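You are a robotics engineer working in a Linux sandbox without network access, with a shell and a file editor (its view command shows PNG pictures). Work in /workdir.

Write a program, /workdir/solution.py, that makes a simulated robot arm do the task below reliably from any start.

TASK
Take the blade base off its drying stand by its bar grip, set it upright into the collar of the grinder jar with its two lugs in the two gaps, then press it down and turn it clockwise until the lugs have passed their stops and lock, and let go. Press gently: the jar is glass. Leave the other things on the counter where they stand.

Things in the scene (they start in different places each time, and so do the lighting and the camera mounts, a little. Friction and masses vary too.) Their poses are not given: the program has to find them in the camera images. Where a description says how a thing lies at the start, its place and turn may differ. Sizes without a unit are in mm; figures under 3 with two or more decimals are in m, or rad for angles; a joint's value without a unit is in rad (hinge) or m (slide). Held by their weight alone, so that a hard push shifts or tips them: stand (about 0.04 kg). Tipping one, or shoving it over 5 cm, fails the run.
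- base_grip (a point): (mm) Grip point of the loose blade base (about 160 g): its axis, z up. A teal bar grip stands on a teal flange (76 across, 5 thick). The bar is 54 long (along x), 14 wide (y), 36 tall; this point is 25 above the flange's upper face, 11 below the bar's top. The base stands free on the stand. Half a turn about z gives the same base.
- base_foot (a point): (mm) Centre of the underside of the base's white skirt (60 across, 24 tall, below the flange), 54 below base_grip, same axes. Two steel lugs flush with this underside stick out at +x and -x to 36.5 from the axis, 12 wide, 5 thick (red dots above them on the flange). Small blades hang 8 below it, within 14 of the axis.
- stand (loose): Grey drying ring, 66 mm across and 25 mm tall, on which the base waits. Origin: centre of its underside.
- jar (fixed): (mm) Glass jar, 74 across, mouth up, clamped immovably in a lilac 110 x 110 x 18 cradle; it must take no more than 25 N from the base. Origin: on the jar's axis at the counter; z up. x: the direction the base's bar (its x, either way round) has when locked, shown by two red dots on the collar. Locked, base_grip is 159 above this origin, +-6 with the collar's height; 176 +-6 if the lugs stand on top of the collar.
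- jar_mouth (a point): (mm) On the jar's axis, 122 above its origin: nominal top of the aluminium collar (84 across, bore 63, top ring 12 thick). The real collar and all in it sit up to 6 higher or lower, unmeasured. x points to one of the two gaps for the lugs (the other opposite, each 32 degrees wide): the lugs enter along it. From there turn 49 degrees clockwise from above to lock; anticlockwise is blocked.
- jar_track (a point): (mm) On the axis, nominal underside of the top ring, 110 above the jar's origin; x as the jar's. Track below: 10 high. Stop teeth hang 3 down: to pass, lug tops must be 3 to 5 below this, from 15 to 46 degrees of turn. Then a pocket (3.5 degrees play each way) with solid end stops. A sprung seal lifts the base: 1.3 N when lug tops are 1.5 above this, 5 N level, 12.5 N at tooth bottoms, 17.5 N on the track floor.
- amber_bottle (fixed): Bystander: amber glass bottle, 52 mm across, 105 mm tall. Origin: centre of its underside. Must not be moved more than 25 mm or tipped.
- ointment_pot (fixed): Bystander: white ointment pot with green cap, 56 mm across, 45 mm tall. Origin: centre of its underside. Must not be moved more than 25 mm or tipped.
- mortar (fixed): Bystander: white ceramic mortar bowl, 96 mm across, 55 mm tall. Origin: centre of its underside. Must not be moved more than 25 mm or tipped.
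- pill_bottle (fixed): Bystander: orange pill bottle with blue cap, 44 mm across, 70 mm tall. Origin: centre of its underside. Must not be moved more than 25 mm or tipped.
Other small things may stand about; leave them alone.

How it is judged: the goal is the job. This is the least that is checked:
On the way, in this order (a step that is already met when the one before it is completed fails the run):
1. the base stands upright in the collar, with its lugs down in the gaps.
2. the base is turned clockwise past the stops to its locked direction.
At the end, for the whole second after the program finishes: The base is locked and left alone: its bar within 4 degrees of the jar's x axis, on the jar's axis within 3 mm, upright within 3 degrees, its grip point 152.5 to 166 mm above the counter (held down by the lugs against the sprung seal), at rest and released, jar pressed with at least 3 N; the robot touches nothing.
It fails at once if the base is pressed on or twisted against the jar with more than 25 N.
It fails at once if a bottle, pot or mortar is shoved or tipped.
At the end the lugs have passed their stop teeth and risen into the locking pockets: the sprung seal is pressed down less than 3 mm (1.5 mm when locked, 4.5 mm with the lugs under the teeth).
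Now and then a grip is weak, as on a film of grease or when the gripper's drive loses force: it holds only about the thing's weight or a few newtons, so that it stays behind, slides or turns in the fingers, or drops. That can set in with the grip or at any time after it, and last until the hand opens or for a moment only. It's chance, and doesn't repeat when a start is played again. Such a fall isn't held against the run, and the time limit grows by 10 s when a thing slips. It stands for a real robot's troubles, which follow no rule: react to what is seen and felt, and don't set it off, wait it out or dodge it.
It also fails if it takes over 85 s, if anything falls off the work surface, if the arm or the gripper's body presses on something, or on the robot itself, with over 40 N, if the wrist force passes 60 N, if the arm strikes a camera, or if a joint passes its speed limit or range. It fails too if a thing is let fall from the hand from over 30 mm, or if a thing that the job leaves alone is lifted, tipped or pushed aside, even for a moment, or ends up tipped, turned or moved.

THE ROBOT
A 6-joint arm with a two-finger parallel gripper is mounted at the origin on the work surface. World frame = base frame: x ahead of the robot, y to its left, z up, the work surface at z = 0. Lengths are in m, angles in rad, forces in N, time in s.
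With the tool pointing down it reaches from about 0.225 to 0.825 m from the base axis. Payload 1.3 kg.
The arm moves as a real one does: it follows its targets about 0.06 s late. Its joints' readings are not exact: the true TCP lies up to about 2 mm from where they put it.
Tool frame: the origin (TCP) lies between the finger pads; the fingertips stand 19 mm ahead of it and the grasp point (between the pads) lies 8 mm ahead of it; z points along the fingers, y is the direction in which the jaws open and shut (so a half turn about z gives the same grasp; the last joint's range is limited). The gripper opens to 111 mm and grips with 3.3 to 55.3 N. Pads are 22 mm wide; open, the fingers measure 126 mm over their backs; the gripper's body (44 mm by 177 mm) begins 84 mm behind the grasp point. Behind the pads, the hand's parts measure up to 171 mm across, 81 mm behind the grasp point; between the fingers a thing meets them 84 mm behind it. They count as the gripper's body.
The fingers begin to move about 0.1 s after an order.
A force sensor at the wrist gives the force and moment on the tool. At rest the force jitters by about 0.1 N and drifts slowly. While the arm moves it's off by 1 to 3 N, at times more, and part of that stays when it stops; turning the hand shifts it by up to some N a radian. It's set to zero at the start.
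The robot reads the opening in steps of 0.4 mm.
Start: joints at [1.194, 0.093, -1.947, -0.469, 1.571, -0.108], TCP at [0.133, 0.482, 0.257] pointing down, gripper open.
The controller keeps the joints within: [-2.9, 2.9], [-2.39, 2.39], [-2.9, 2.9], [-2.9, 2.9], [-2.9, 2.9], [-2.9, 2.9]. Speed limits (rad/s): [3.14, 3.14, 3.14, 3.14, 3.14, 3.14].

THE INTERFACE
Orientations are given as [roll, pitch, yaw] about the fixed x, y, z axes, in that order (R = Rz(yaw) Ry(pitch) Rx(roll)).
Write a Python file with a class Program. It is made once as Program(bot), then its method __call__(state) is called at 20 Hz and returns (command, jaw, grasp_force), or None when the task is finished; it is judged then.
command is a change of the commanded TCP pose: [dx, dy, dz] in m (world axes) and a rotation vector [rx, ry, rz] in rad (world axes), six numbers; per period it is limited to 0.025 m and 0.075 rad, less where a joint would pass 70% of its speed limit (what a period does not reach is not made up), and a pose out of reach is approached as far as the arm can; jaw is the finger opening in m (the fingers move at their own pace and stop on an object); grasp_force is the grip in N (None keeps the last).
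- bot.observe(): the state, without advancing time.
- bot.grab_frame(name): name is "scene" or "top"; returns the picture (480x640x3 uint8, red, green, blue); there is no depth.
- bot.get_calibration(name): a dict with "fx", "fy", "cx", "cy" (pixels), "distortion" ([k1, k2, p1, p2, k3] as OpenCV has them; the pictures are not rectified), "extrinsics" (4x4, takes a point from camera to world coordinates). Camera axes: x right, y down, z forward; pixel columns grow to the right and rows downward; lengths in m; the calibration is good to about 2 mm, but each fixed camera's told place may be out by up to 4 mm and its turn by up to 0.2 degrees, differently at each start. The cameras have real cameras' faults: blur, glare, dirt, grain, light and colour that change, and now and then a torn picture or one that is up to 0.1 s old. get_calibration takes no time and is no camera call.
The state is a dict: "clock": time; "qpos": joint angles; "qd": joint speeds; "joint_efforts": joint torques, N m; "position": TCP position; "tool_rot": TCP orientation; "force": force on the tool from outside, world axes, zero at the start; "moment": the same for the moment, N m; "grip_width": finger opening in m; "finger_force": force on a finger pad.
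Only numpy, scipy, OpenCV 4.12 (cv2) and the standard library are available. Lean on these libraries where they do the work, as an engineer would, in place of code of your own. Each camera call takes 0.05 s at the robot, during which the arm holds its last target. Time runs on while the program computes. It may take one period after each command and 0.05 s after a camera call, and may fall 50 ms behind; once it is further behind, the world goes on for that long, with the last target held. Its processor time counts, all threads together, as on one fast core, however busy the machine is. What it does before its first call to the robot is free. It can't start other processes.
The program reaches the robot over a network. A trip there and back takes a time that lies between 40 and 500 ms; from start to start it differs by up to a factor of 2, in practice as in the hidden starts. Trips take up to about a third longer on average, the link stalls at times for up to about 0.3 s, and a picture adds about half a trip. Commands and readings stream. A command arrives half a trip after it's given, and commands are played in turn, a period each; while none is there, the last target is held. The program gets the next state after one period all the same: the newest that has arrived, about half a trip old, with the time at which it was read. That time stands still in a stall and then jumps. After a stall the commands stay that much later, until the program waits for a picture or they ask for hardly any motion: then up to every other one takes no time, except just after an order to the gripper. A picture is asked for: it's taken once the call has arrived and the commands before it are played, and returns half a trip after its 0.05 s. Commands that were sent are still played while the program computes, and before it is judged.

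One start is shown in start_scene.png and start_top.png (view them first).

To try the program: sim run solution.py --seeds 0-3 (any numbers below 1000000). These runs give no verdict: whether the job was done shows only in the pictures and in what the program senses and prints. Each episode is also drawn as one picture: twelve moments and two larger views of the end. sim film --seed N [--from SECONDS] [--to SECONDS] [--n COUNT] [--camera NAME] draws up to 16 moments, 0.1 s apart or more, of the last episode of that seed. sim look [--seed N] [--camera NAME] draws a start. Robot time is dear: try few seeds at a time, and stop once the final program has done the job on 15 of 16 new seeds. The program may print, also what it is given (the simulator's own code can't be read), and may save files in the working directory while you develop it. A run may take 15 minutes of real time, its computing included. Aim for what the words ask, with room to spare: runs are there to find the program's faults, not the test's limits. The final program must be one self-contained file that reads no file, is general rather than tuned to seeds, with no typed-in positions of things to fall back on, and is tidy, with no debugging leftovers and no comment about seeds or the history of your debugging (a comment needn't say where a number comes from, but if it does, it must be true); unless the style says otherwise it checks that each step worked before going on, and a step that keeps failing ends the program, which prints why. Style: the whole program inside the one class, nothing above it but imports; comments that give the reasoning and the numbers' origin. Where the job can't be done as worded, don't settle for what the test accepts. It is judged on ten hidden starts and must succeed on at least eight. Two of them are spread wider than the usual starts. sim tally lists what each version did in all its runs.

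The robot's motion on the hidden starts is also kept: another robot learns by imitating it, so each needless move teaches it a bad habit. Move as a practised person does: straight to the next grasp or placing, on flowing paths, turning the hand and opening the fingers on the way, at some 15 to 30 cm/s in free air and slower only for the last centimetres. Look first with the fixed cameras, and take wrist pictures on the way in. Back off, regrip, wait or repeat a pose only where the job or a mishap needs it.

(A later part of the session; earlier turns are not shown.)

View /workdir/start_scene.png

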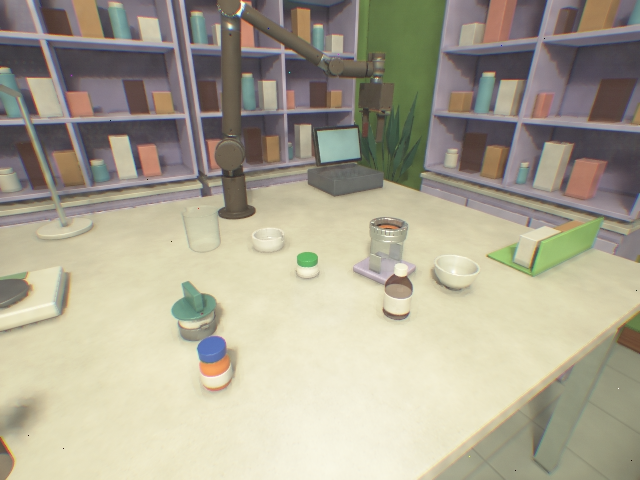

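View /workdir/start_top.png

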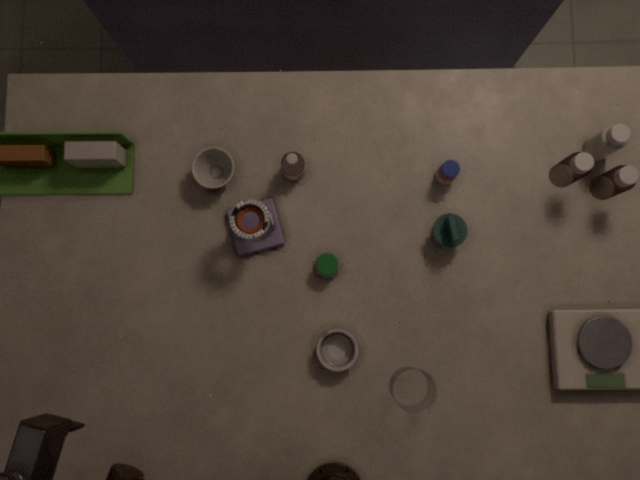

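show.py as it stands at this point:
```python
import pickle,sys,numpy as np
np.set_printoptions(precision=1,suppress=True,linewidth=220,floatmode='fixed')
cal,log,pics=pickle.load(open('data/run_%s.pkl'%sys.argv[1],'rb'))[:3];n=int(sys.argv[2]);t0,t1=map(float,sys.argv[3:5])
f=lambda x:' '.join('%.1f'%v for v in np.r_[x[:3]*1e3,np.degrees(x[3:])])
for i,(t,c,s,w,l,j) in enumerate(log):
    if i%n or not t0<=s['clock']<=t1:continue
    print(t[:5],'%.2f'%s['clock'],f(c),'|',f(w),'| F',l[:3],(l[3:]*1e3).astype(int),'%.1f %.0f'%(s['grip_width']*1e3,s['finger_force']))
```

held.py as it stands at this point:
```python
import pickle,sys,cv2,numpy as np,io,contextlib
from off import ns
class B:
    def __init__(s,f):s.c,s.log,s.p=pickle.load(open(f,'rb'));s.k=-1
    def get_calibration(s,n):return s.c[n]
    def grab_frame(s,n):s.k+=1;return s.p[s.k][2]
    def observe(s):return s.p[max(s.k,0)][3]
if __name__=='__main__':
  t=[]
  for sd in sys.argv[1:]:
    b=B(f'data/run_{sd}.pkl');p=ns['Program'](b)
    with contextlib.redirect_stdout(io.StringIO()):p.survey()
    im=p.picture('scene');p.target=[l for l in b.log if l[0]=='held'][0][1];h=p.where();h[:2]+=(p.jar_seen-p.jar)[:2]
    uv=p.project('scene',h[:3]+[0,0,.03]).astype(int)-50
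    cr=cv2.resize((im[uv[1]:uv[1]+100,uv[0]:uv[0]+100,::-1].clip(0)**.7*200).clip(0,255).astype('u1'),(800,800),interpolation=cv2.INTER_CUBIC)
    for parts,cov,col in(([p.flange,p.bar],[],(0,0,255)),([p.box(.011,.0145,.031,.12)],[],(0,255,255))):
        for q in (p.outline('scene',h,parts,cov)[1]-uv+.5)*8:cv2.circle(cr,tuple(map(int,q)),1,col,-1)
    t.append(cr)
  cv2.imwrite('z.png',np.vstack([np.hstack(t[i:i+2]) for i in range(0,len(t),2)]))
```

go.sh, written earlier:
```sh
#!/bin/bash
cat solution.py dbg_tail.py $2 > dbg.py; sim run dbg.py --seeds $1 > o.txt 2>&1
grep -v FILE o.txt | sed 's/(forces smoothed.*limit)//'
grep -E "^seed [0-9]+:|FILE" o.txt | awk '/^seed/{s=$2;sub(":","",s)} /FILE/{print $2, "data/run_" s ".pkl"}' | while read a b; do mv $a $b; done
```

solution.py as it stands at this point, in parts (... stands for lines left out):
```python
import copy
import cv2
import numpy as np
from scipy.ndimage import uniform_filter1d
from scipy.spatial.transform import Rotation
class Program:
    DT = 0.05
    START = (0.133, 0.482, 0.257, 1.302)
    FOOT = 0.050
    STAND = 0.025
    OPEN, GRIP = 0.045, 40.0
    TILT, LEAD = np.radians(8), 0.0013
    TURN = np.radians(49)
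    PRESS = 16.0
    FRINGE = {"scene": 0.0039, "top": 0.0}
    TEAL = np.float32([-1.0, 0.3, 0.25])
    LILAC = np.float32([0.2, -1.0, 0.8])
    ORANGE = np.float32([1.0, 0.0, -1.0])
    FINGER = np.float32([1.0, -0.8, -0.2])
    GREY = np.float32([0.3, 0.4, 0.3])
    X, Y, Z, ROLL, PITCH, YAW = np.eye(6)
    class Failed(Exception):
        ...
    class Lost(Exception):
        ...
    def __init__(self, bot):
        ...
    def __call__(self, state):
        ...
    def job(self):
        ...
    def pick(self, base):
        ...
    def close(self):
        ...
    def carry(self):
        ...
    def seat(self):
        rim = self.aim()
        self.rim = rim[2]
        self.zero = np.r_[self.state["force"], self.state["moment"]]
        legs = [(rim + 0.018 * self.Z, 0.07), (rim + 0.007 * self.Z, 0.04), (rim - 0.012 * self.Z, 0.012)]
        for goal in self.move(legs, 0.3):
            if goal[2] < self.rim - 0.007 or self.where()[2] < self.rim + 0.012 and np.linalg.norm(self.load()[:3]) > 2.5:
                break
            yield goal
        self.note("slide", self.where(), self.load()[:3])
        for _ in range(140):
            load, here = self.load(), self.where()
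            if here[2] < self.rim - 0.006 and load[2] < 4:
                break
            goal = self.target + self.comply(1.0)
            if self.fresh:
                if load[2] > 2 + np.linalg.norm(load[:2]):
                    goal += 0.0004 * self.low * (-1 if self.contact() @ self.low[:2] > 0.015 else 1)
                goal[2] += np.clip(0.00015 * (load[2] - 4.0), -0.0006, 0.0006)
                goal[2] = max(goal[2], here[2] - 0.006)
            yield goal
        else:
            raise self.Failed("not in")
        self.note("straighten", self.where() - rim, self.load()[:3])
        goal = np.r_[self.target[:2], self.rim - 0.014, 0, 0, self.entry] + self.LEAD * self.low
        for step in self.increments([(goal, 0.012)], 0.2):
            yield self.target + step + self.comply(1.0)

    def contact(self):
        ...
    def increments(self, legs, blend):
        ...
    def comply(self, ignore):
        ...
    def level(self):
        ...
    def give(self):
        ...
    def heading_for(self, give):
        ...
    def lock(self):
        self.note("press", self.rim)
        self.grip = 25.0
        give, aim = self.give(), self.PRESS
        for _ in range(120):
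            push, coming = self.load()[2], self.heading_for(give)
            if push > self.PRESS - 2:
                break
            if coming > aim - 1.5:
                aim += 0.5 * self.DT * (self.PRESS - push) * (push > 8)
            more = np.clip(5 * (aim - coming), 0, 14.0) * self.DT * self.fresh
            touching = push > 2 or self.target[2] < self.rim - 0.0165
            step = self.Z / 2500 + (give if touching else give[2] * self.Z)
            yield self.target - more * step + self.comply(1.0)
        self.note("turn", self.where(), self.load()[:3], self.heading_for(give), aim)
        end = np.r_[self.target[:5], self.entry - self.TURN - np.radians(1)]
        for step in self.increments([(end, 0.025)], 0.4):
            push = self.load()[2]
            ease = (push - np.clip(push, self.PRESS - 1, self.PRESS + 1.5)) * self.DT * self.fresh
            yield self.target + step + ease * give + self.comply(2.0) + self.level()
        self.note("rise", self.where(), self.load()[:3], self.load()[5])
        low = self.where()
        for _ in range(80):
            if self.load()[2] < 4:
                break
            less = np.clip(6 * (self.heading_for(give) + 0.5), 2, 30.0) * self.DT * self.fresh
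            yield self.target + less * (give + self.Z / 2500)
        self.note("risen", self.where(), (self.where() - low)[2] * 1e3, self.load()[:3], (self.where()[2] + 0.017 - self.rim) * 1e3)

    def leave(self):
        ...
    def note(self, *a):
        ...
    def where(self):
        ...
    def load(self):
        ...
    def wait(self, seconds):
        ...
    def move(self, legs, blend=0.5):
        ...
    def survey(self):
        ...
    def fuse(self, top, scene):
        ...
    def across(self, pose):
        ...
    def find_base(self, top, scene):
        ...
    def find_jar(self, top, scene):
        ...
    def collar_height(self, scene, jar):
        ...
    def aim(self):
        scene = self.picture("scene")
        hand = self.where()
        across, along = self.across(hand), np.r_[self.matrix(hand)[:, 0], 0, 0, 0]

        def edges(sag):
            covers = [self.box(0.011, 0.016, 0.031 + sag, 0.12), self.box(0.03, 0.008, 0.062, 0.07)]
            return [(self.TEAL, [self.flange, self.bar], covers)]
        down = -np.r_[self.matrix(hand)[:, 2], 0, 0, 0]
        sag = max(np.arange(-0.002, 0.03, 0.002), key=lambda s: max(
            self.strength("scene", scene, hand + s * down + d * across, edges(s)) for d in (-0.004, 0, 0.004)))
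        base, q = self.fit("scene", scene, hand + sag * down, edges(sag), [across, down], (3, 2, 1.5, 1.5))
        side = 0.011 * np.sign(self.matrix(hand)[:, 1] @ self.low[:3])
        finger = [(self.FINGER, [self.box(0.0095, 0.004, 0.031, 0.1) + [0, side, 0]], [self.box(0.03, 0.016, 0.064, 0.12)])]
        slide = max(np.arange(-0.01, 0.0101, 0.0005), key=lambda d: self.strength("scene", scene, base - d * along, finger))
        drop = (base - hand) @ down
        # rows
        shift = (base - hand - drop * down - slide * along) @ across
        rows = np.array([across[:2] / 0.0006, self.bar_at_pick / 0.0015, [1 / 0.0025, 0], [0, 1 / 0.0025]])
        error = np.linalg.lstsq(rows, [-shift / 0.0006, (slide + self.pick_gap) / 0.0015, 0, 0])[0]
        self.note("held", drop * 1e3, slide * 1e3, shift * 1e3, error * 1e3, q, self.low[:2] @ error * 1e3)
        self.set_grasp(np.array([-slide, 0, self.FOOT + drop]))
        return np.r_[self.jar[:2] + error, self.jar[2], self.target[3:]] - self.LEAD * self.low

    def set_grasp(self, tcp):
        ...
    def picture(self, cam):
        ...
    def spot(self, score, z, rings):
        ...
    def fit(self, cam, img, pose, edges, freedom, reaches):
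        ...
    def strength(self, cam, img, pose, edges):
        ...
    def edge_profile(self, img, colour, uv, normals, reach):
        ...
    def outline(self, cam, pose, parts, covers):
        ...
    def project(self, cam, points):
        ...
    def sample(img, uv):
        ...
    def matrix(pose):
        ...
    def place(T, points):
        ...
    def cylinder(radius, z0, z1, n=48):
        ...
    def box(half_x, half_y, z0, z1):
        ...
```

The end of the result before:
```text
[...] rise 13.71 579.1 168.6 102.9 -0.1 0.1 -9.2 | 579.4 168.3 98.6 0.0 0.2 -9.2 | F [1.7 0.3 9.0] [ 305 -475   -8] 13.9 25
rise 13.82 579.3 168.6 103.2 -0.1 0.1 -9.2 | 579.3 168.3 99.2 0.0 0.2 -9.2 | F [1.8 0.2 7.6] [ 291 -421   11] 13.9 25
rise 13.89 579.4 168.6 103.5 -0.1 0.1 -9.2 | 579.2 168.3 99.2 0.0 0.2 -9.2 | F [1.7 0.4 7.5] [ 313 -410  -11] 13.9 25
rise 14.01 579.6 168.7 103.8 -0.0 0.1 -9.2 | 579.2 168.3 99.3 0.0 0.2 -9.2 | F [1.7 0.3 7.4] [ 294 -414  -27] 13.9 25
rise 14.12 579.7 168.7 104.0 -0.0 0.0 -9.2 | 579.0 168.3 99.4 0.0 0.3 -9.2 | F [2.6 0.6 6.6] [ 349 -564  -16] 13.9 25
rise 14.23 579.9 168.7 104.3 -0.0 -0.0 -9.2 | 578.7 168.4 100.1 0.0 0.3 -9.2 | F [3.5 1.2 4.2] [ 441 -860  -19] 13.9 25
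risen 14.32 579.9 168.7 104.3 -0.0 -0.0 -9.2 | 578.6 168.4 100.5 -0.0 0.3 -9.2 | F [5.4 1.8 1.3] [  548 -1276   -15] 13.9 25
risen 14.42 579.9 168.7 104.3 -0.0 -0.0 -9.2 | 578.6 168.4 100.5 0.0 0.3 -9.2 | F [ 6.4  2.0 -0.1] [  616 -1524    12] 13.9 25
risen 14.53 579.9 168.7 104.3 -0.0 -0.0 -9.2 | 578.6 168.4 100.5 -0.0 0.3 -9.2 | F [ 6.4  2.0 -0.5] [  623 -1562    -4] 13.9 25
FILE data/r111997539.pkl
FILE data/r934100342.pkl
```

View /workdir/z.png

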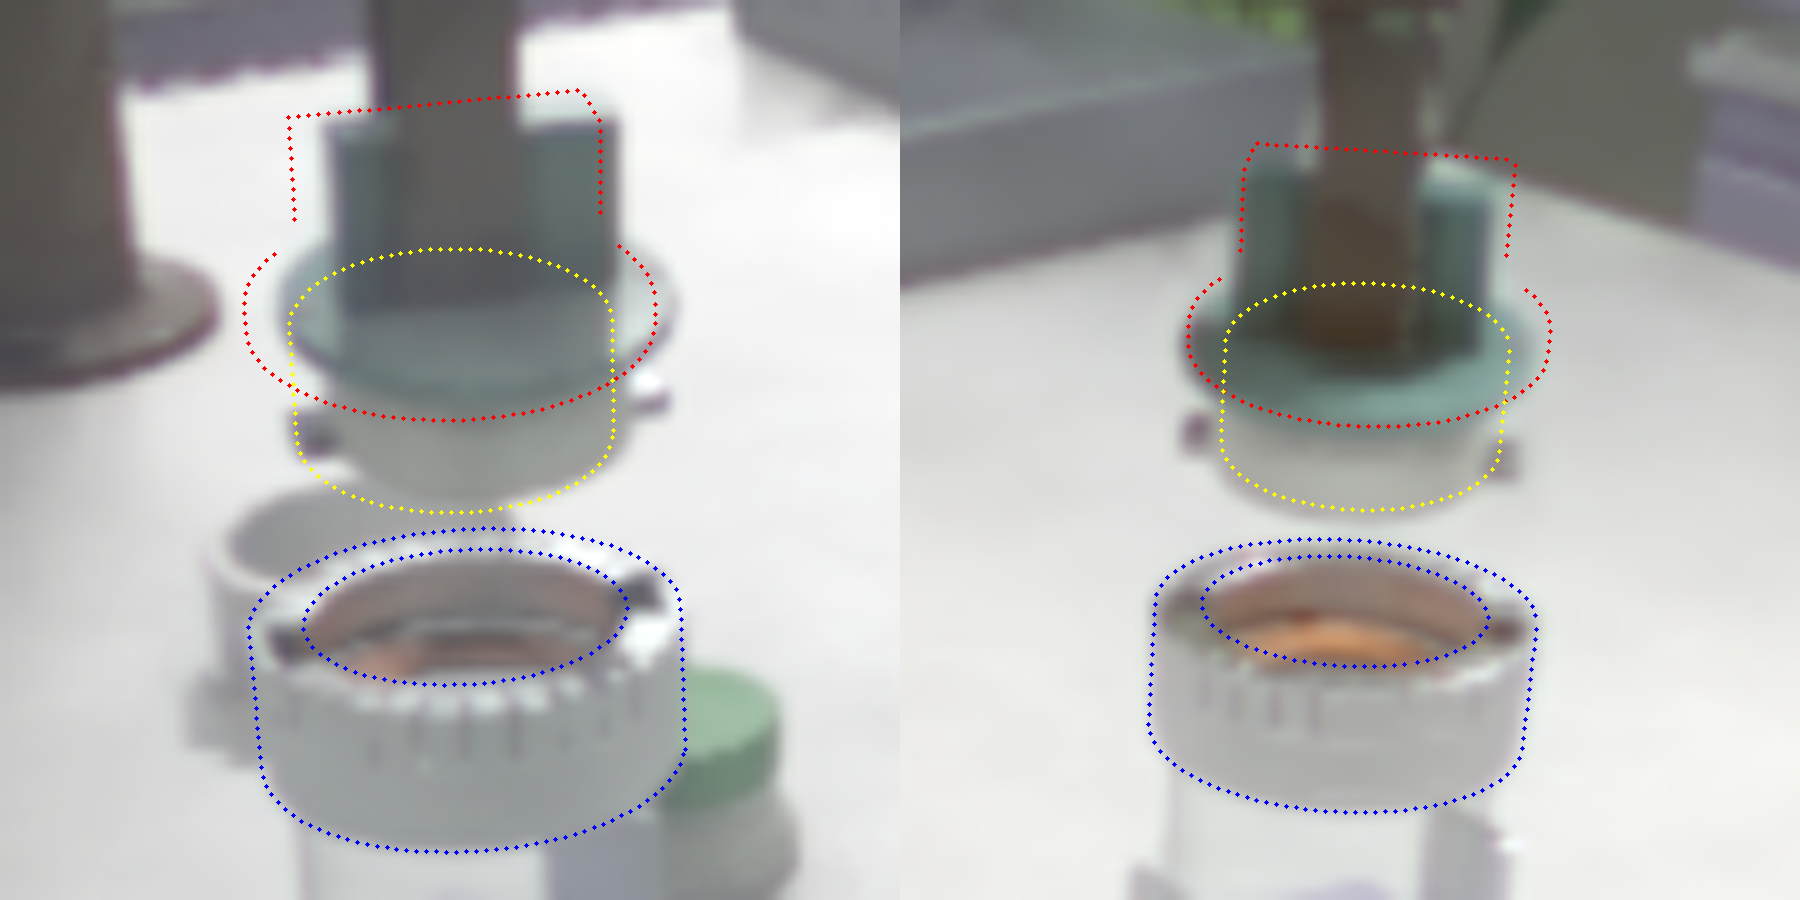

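```bash
cd /workdir; cat > edlib.py <<'E'
s=open('solution.py').read()
def sub(a,b,new):
    global s
    i=s.index(a);j=s.index(b,i);s=s[:i]+new+s[j:]
def rep(a,b):
    global s
    assert a in s,a
    s=s.replace(a,b)
def save(): open('solution.py','w').write(s)
E
cat > ed.py <<'E'
from edlib import *
sub("        give, aim = self.give(), self.PRESS",'''        end = np.r_''','''        give = self.give()
        for _ in range(120):
            push = self.load()[2]
            if push > self.PRESS - 2:
                break
            more = np.clip(0.85 * (self.PRESS - push), 2.5, 11.0) * self.DT * self.fresh
            touching = push > 2 or self.target[2] < self.rim - 0.0165
            step = self.Z / 2500 + (give if touching else give[2] * self.Z)
            yield self.target - more * step + self.comply(1.0)
        self.note("turn", self.where(), self.load()[:3])
''')
rep("            if self.load()[2] < 4:\n","            if self.load()[2] < 4 or self.where()[2] > low[2] + 0.0032:\n")
rep("yield self.target + less * (give + self.Z / 2500)","yield self.target + less * (give + self.Z / 2500) + self.comply(1.0)")
rep("        self.set_grasp(np","        drop = max(0.0, drop - 0.003)\n        self.set_grasp(np")
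rep("self.increments([(goal, 0.012)], 0.2)","self.increments([(goal, 0.008)], 0.2)")
save()
E
python3 ed.py; cat >> dbg_tail.py <<'E'
        
_c = Program.__call__
def _call(s, st):
    r = _c(s, st)
    if r is None:
        ph = {}
        for t, c, x, w, l, j in s.log:
            if j == 0 and t not in ('base',):
                a = ph.setdefault(t, [0, 0, 0, 99, 0, 99]); a[:] = max(a[0], l[2]), max(a[1], np.hypot(*l[:2])), max(a[2], abs(l[5])), min(a[3], x['grip_width']*1e3), max(a[4], x['grip_width']*1e3), min(a[5], x['finger_force'])
        print('PEAK', ' | '.join('%s z%.0f xy%.0f m%.2f w%.0f-%.0f f%.0f' % (k, *v) for k, v in ph.items()))
    return r
Program.__call__ = _call
E
./go.sh 4-11 | grep -v " jar \| base \|drawn"
```

```text
seed 4: ran (16.61 s, 0.07 s of it while the program computed)
  peaks : {'wrist_N': 12.75, 'joint_speed': 0.25}
  printed:
    4.0 gripped [-0.1, -0.1, 0.6, -0.0, -0.0, -0.0]
    6.8 held -0.916 3.5 -0.6225 [2.4377, -0.1915] 0.971 1.7411
    8.6 slide [474.2, -55.0, 119.6, 6.0, 5.0, 40.9] [1.5976, -0.5192, -0.3966]
    8.9 straighten [1.6, -0.2, -6.0, 0.1, -0.3, -0.1] [3.7255, -1.0878, 0.9718]
    9.7 press 0.1228
    11.7 turn [476.2, -55.1, 101.4, 0.0, 0.1, 41.2] [-0.9411, 0.1646, 14.0082]
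    13.4 rise [477.1, -56.4, 100.9, 0.0, -0.1, -6.9] [0.4464, 1.5019, 15.2015] 0.0635
    14.1 risen [477.0, -56.4, 104.2, 0.0, -0.0, -8.5] 3.2044 [1.9619, 1.0228, 7.1594] -1.5967
    PEAK gripped z0 xy4 m0.03 w14-14 f40 | held z2 xy1 m0.03 w14-14 f40 | slide z2 xy3 m0.08 w14-14 f40 | straighten z2 xy5 m0.11 w14-14 f40 | press z14 xy2 m0.03 w14-14 f25 | turn z16 xy2 m0.09 w14-14 f25 | rise z15 xy2 m0.08 w14-14 f25
seed 5: ran (17.84 s, 0.07 s of it while the program computed)
  peaks : {'wrist_N': 12.92, 'joint_speed': 0.37}
  printed:
    3.4 gripped [0.5, -0.3, 0.9, -0.0, -0.1, -0.1]
    6.7 held -0.6453 0.0 -0.7632 [0.4513, 0.6279] 0.8889 -0.0696
    8.5 slide [556.8, -190.4, 120.4, 5.1, 5.8, 48.6] [0.2536, 0.9809, 3.302]
    8.9 straighten [2.0, 1.3, -6.1, 0.4, -0.3, 0.0] [3.1769, -1.0365, 0.7453]
    9.8 press 0.122
    11.6 turn [557.6, -189.7, 101.0, 0.3, 0.4, 49.0] [0.0691, 1.4817, 14.1373]
    13.3 rise [558.1, -190.9, 100.7, -0.1, 0.0, 1.2] [0.5285, 0.7242, 14.361] 0.0286
    15.4 risen [558.0, -190.7, 104.0, 0.1, 0.3, -0.2] 3.3074 [0.4101, 0.7243, 6.3724] -0.9983
    PEAK gripped z1 xy3 m0.04 w14-14 f40 | held z2 xy1 m0.04 w14-14 f40 | slide z6 xy4 m0.07 w14-14 f40 | straighten z5 xy4 m0.08 w14-14 f40 | press z14 xy5 m0.07 w14-14 f25 | turn z16 xy2 m0.07 w14-14 f25 | rise z15 xy4 m0.06 w14-14 f25
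seed 6: ran (18.02 s, 0.07 s of it while the program computed)
  peaks : {'wrist_N': 12.96, 'joint_speed': 0.26}
  printed:
    5.1 gripped [-0.0, -0.4, 0.8, -0.1, -0.0, 0.0]
    7.8 held 0.8253 5.5 -6.4158 [3.9141, 4.4784] 0.8852 0.3976
    9.7 slide [514.7, 152.7, 113.5, 4.8, 6.4, 52.7] [0.3449, -0.4103, -0.1621]
    9.9 straighten [-0.1, -0.1, -6.5, -0.0, -0.0, -0.0] [-0.2686, 0.0114, 0.1334]
    10.8 press 0.117
    12.4 turn [514.9, 152.6, 96.1, -0.0, 0.0, 52.7] [-1.6494, -0.5933, 14.343]
    14.2 rise [516.5, 149.6, 95.7, 0.0, -0.0, 7.9] [0.6045, -0.6587, 15.9732] 0.0703
    15.4 risen [516.5, 149.2, 99.0, 0.0, -0.0, 3.0] 3.2979 [0.855, -0.9685, 7.3304] -0.9982
    PEAK gripped z2 xy3 m0.03 w14-14 f40 | held z1 xy1 m0.03 w14-14 f40 | slide z0 xy1 m0.02 w14-14 f40 | straighten z2 xy1 m0.04 w14-14 f40 | press z14 xy2 m0.05 w14-14 f25 | turn z16 xy2 m0.09 w14-14 f25 | rise z16 xy2 m0.09 w14-14 f25
seed 7: ran (18.64 s, 0.07 s of it while the program computed)
  peaks : {'wrist_N': 13.6, 'joint_speed': 0.27}
  printed:
    5.1 gripped [-0.2, -0.4, 0.7, -0.0, -0.0, -0.0]
    8.3 held 2.0659 -1.5 0.5629 [-1.1025, 0.2789] 0.5345 -0.9945
    10.1 slide [457.0, 229.0, 115.4, 5.5, 5.8, 46.7] [0.1993, 0.6555, 0.4311]
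    10.4 straighten [0.1, -0.7, -6.2, 0.0, -0.0, -0.1] [-0.2698, 0.1941, 0.2924]
    11.2 press 0.1188
    12.8 turn [457.6, 229.0, 99.4, 0.0, 0.0, 46.9] [-0.8553, -0.3967, 14.3065]
    14.6 rise [457.4, 230.2, 98.6, 0.0, -0.0, 2.2] [-0.0872, -0.1565, 15.0337] 0.0825
    16.0 risen [457.4, 230.3, 101.9, 0.0, -0.0, -2.5] 3.3081 [-0.1715, -0.2865, 7.1937] 0.1751
    PEAK gripped z0 xy4 m0.04 w14-14 f40 | held z2 xy1 m0.03 w14-14 f40 | slide z0 xy1 m0.01 w14-14 f40 | straighten z2 xy1 m0.03 w14-14 f40 | press z14 xy1 m0.03 w14-14 f25 | turn z16 xy2 m0.10 w14-14 f25 | rise z15 xy1 m0.10 w14-14 f25
seed 8: ran (18.2 s, 0.06 s of it while the program computed)
  peaks : {'wrist_N': 13.3, 'joint_speed': 0.55}
  printed:
    5.2 gripped [0.6, 1.2, 0.8, 0.1, -0.1, 0.1]
    8.3 held 4.6599 -0.5 -2.55 [0.7251, 2.4107] 0.7358 -0.1761
    10.1 slide [406.2, 157.2, 114.6, 2.9, 7.5, 69.3] [-0.6375, 0.6192, 0.4436]
    10.3 straighten [-0.5, 0.6, -6.1, 0.0, 0.0, 0.1] [-0.1162, 0.3955, 0.1116]
    11.0 press 0.1182
    13.2 turn [407.1, 157.1, 96.7, 0.0, -0.0, 69.2] [-0.1578, 1.0932, 14.1803]
    15.0 rise [407.0, 156.7, 96.3, -0.1, -0.1, 22.4] [-1.3212, 1.2312, 15.4038] 0.0437
    15.7 risen [406.9, 156.8, 99.5, -0.1, -0.0, 20.2] 3.2055 [0.0073, 1.7183, 7.2479] -1.7669
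    PEAK gripped z1 xy5 m0.06 w14-14 f40 | held z1 xy1 m0.02 w14-14 f40 | slide z1 xy1 m0.01 w14-14 f40 | straighten z1 xy1 m0.02 w14-14 f40 | press z14 xy3 m0.02 w14-14 f25 | turn z16 xy3 m0.08 w14-14 f25 | rise z16 xy2 m0.06 w14-14 f25
seed 9: ran (17.6 s, 0.08 s of it while the program computed)
  peaks : {'wrist_N': 11.75, 'joint_speed': 0.29}
  printed:
    4.6 gripped [-0.1, 0.2, 0.5, 0.0, -0.0, -0.0]
    7.5 held 3.1842 0.5 0.5117 [0.0376, -0.6858] 0.7812 0.287
    9.3 slide [552.1, 203.2, 112.2, 3.0, 7.5, 68.4] [-1.0588, 0.1871, 0.3057]
    9.5 straighten [-0.5, 0.5, -6.2, 0.0, 0.0, 0.0] [-0.8468, -0.2713, 0.6339]
    10.3 press 0.1168
    12.0 turn [552.8, 203.2, 96.7, -0.0, -0.0, 68.4] [-0.7899, 0.7902, 14.0372]
    13.7 rise [553.0, 203.1, 96.4, 0.0, -0.0, 21.8] [-0.389, 0.9021, 14.5122] 0.1194
    15.2 risen [552.8, 203.0, 99.9, -0.0, 0.0, 18.4] 3.5119 [0.171, 0.5403, 5.4485] 0.1481
    PEAK gripped z0 xy5 m0.04 w14-14 f28 | held z1 xy1 m0.04 w14-14 f28 | slide z1 xy1 m0.03 w14-14 f28 | straighten z4 xy2 m0.04 w14-14 f28 | press z14 xy2 m0.05 w14-14 f25 | turn z15 xy2 m0.13 w14-14 f25 | rise z15 xy1 m0.13 w14-14 f25
seed 10: ran (16.96 s, 0.07 s of it while the program computed)
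  peaks : {'wrist_N': 12.34, 'joint_speed': 0.39}
  printed:
    3.8 gripped [0.2, -0.8, 0.7, -0.1, -0.1, 0.1]
    7.2 held 1.1 1.0 2.7523 [1.3267, -2.7016] 0.9787 2.8741
    9.1 slide [464.8, -260.9, 118.6, 5.8, 5.4, 43.4] [0.4671, -0.1701, 0.5634]
    9.2 straighten [0.2, 0.2, -6.1, 0.0, -0.1, -0.0] [0.5165, -0.4086, 0.4223]
    10.1 press 0.1228
    11.9 turn [464.8, -260.9, 103.0, 0.2, 0.3, 43.5] [-0.0859, 0.1153, 14.0664]
    13.6 rise [465.7, -261.7, 102.7, -0.1, -0.1, -2.6] [0.6737, -0.4211, 14.7511] 0.0741
    14.4 risen [465.5, -261.8, 105.9, 0.1, 0.1, -6.0] 3.2143 [3.3049, -1.3159, 5.8645] 0.1637
    PEAK gripped z1 xy9 m0.04 w14-14 f40 | held z2 xy1 m0.04 w14-14 f40 | slide z1 xy1 m0.02 w14-14 f40 | straighten z5 xy2 m0.02 w14-14 f40 | press z14 xy6 m0.03 w14-14 f25 | turn z16 xy1 m0.10 w14-14 f25 | rise z15 xy5 m0.09 w14-14 f25
seed 11: ran (16.43 s, 0.07 s of it while the program computed)
  peaks : {'wrist_N': 15.98, 'joint_speed': 0.28}
  printed:
    3.5 gripped [-0.1, 0.0, 0.6, 0.0, -0.0, -0.1]
    7.0 held 1.8462 7.0 -2.1546 [4.6782, 1.579] 0.9688 1.7158
    8.9 slide [531.1, -220.5, 119.8, 6.2, 5.0, 39.1] [1.1444, -0.4346, 0.5315]
    9.1 straighten [0.4, 0.7, -6.1, -0.0, -0.0, 0.1] [0.8986, -0.7192, 0.5613]
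    9.9 press 0.1235
    11.5 turn [530.9, -221.1, 103.6, 0.2, 0.3, 39.0] [0.3331, 0.0095, 14.0585]
    13.3 rise [533.3, -223.1, 102.3, -0.1, -0.0, -8.8] [-0.9807, 0.1323, 18.7345] 0.0951
    13.9 risen [531.4, -222.1, 105.8, 0.1, 0.2, -11.0] 3.4128 [1.797, -0.3074, 8.413] -0.7444
    PEAK gripped z2 xy4 m0.03 w14-14 f40 | held z1 xy1 m0.05 w14-14 f40 | slide z1 xy1 m0.02 w14-14 f40 | straighten z6 xy2 m0.04 w14-14 f40 | press z14 xy6 m0.03 w14-14 f25 | turn z19 xy1 m0.13 w14-14 f25 | rise z19 xy2 m0.11 w14-14 f25
8 run
```

```bash
cd /workdir; python3 show.py 10 2 3.2 5.2 | cut -c1-150; cat > t_drop0.py <<'E'

def _job(s):
    base = s.survey()
    yield from s.pick(base)
    n = 18 + int(s.cal['top']['extrinsics'][0, 3] * 1e5) % 28
    print('drop at', n)
    for k, g in enumerate(s.carry()):
        if k == n: s.jaw = 0.02
        if k > n + 10: break
        yield g
    a = np.arctan2(s.target[1], s.target[0])
    yield from s.move([(np.r_[.27*np.cos(a), .27*np.sin(a), .2, 0, 0, s.target[5]], .28)])
    yield from s.wait(.3)
    s.picture('top'); s.picture('scene')
Program.job = _job
E
./go.sh 20-25 t_drop0.py | grep -v " jar \| base \|drawn\|PEAK"; python3 -c "
import pickle,cv2,numpy as np
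r=[]
for s in range(20,26):
    c,l,p=pickle.load(open(f'data/run_{s}.pkl','rb'));r.append(np.hstack([p[2][2][120:420,60:580],p[3][2][130:430,100:540]])[...,::-1])
    import shutil;shutil.copy(f'data/run_{s}.pkl',f'data/drop_{s}.pkl')
cv2.imwrite('z.png',np.hstack([np.vstack(r[:3]),np.vstack(r[3:])]))"
```

View /workdir/z.png

```text
base 3.22 505.8 217.8 25.0 0.0 0.0 20.0 | 506.2 216.9 30.4 0.1 -0.0 19.7 | F [ 0.1 -0.2 -0.5] [-38  17   3] 45.2 0
base 3.33 505.8 217.8 25.0 0.0 0.0 20.0 | 506.1 216.7 26.9 0.1 0.0 19.8 | F [-0.0  0.5 -1.2] [-28  36  10] 45.2 0
base 3.43 505.8 217.8 25.0 0.0 0.0 20.0 | 506.2 216.7 25.9 0.1 -0.0 19.8 | F [ 0.0  0.5 -0.4] [-31  19  -3] 45.2 0
base 3.52 505.8 217.8 25.0 0.0 0.0 20.0 | 506.3 216.6 25.8 0.0 -0.0 19.8 | F [ 0.2  0.3 -0.5] [-54  13  -2] 44.0 0
base 3.63 505.8 217.8 25.0 0.0 0.0 20.0 | 506.0 217.1 25.7 0.0 -0.0 19.9 | F [ 0.4  0.5 -0.5] [-38  42   6] 30.1 0
base 3.73 505.8 217.8 25.0 0.0 0.0 20.0 | 506.0 216.9 25.6 -0.1 -0.1 20.0 | F [0.9 0.1 0.3] [-34  22  13] 14.7 0
gripp 3.83 505.8 217.8 25.3 0.0 0.0 20.0 | 506.0 217.0 25.7 -0.1 -0.1 20.1 | F [ 0.5 -0.1 -0.1] [-65  37   5] 13.9 40
gripp 3.93 505.8 217.8 27.4 0.0 0.0 20.0 | 506.0 217.0 25.7 -0.1 -0.1 20.1 | F [ 0.4  0.0 -0.2] [-27  38  14] 13.9 40
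gripp 4.03 505.8 217.8 34.2 0.0 0.0 20.0 | 506.0 217.0 25.7 -0.1 -0.1 20.1 | F [ 0.4  0.0 -0.2] [-37  21   5] 13.9 40
gripp 4.13 505.8 217.8 48.2 0.0 0.0 20.0 | 506.0 217.0 25.7 -0.2 -0.1 20.1 | F [ 0.5  0.1 -0.4] [-21  30   7] 13.9 40
gripp 4.23 505.8 217.8 68.9 0.0 0.0 20.0 | 504.6 216.9 25.7 -0.2 0.2 20.0 | F [ 1.4  1.0 -0.0] [  62 -220   -8] 13.9 40
gripp 4.33 505.8 217.8 93.2 0.0 0.0 20.0 | 498.9 215.9 28.5 -0.3 1.1 20.0 | F [-1.0  0.5 -3.4] [-29  42   6] 13.9 40
gripp 4.43 505.7 216.9 117.5 0.0 0.0 20.1 | 498.6 216.2 45.2 -0.2 1.2 20.0 | F [ 0.3 -0.9 -2.7] [ 10 -20 -10] 13.9 40
gripp 4.53 505.2 210.9 137.3 0.1 0.1 20.4 | 499.4 216.2 65.6 -0.3 1.1 20.0 | F [-1.8  0.1 -2.0] [-29  -3  21] 13.9 40
gripp 4.62 503.8 195.8 149.3 0.3 0.3 21.1 | 500.0 216.4 88.3 -0.2 1.0 20.0 | F [ 1.1 -1.1 -3.1] [-15  -5   0] 13.9 40
gripp 4.73 501.7 172.2 153.9 0.6 0.5 22.3 | 500.0 216.5 116.4 -0.1 0.9 20.3 | F [ 0.5 -0.3 -2.5] [  0 -22 -11] 13.9 40
gripp 4.80 499.2 144.7 155.2 0.9 0.8 23.6 | 498.5 215.9 129.6 -0.0 0.8 21.0 | F [ 0.6  0.2 -1.0] [-11 -22  -2] 13.9 40
gripp 4.80 496.8 116.9 156.1 1.2 1.2 25.0 | 498.5 215.9 129.6 -0.0 0.8 21.0 | F [ 0.6  0.2 -1.0] [-11 -22  -2] 13.9 40
gripp 4.80 494.3 89.0 157.1 1.6 1.5 26.4 | 498.5 215.9 129.6 -0.0 0.8 21.0 | F [ 0.6  0.2 -1.0] [-11 -22  -2] 13.9 40
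gripp 5.12 491.8 61.1 158.0 1.9 1.8 27.7 | 499.6 175.9 151.1 0.8 1.0 22.5 | F [-1.0  0.2 -4.0] [-12   7  -8] 13.9 40
seed 20: ran (11.35 s, 0.05 s of it while the program computed)
  peaks : {'wrist_N': 7.01, 'joint_speed': 0.54}
  printed:
    5.0 gripped [0.5, 1.1, 0.7, -0.1, 0.0, 0.1]
    drop at 40
seed 21: ran (9.82 s, 0.08 s of it while the program computed)
  peaks : {'wrist_N': 4.87, 'joint_speed': 0.3}
  printed:
    4.7 gripped [-0.3, -0.9, 0.8, -0.2, 0.0, 0.1]
    drop at 22
seed 22: ran (11.67 s, 0.07 s of it while the program computed)
  peaks : {'wrist_N': 6.61, 'joint_speed': 0.39}
  printed:
    5.0 gripped [0.3, 0.8, 0.6, 0.2, -0.1, -0.1]
    drop at 44
seed 23: ran (10.12 s, 0.06 s of it while the program computed)
  peaks : {'wrist_N': 4.82, 'joint_speed': 0.36}
  printed:
    4.6 gripped [-0.1, 0.4, 0.6, 0.0, -0.0, -0.0]
    drop at 23
seed 24: ran (9.98 s, 0.07 s of it while the program computed)
  peaks : {'wrist_N': 3.69, 'joint_speed': 0.41}
  printed:
    4.2 gripped [0.1, -1.5, 0.7, -0.3, -0.1, 0.2]
    drop at 30
seed 25: ran (10.42 s, 0.06 s of it while the program computed)
  peaks : {'wrist_N': 5.63, 'joint_speed': 0.44}
  printed:
    5.3 gripped [-0.3, -0.5, 0.8, -0.1, 0.0, 0.0]
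    drop at 22
6 run
```

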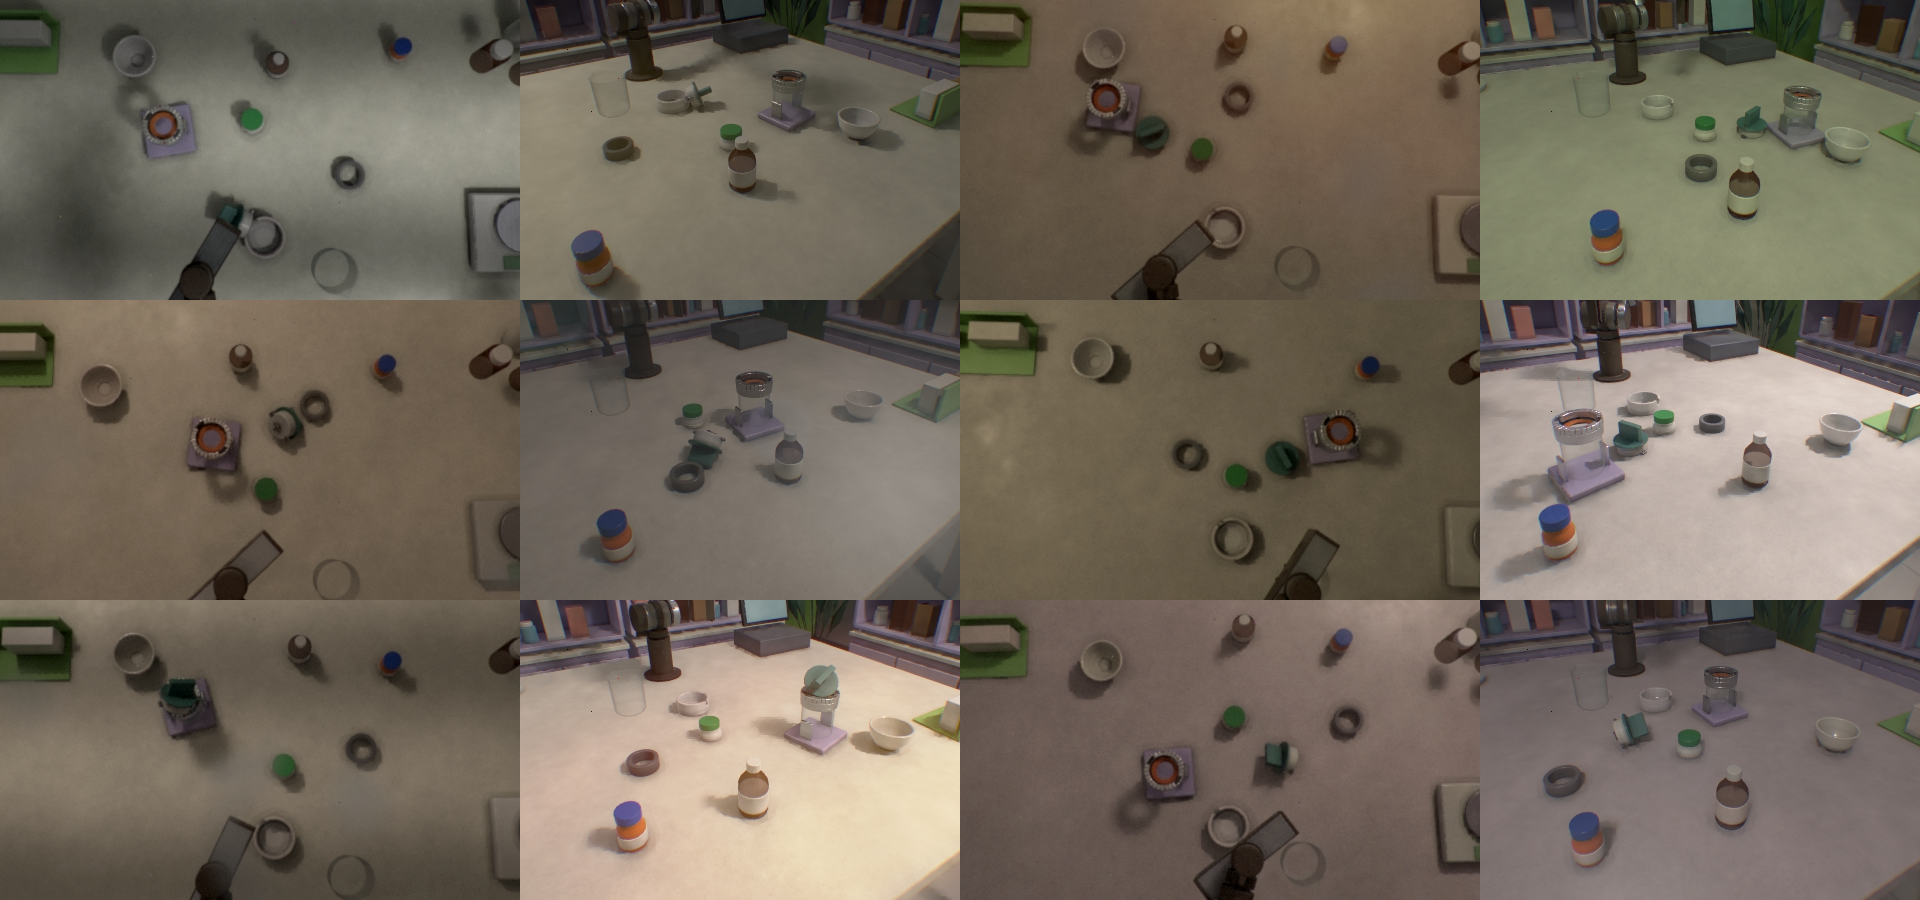

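```bash
cd /workdir; cat > tear.py <<'E'
import pickle,cv2,numpy as np,glob,os
def hp(a):a=np.log(cv2.cvtColor(a,cv2.COLOR_RGB2GRAY).astype('f4')+10);return cv2.GaussianBlur(a,(0,0),1)-cv2.GaussianBlur(a,(0,0),4)
n=0
for s in list(range(12))+[20,21,22,23]:
    c,l,p=pickle.load(open(f'data/run_{s}.pkl','rb'))
    for k,(t,cam,r,st) in enumerate(p):
        A=hp(r);B=hp(cv2.imread(f'looks/{cam}_{s}.png')[...,::-1].copy());sh=[]
        for y in range(0,480,40):
            m=cv2.matchTemplate(A[y:y+40],B[y:y+40,30:-30],cv2.TM_CCOEFF_NORMED)[0];sh.append(int(m.argmax()-30) if m.max()>.3 else 0)
        n+=1
        if np.any(sh):print(s,k,cam,sh)
print(n)
from held import *
t=[]
for s in range(20,26):
    b=B(f'data/drop_{s}.pkl');p=ns['Program'](b)
    with contextlib.redirect_stdout(io.StringIO()):base=p.survey()
    im=p.picture('top');uv=p.project('top',base[:3]).astype(int)-30
    cr=cv2.resize((im[uv[1]:uv[1]+60,uv[0]:uv[0]+60,::-1]*200).clip(0,255).astype('u1'),(300,300),interpolation=cv2.INTER_CUBIC)
    for q in (p.outline('top',base,[p.cylinder(.033,0,0)],[])[1]-uv+.5)*5:cv2.circle(cr,tuple(map(int,q)),1,(0,0,255),-1)
    t.append(cr)
cv2.imwrite('z.png',np.hstack(t))
E
python3 tear.py | grep -v FILE
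```

View /workdir/z.png

```text
0 0 top [0, 0, 0, 0, 0, 0, 0, 0, 0, 0, 1, 1]
1 0 top [0, 0, 0, 0, 0, 0, 0, 0, 0, 0, 1, 1]
2 0 top [0, 0, 0, 0, 0, 0, 0, 0, 0, 0, 1, 0]
6 0 top [0, 0, 0, 0, 0, 0, 0, 0, 0, 0, 1, 1]
8 0 top [0, 0, 0, 0, 0, 0, 0, 0, 0, 0, 1, 0]
20 2 top [0, 0, 0, 0, 0, 0, 0, -10, 0, 0, 0, 0]
52
```

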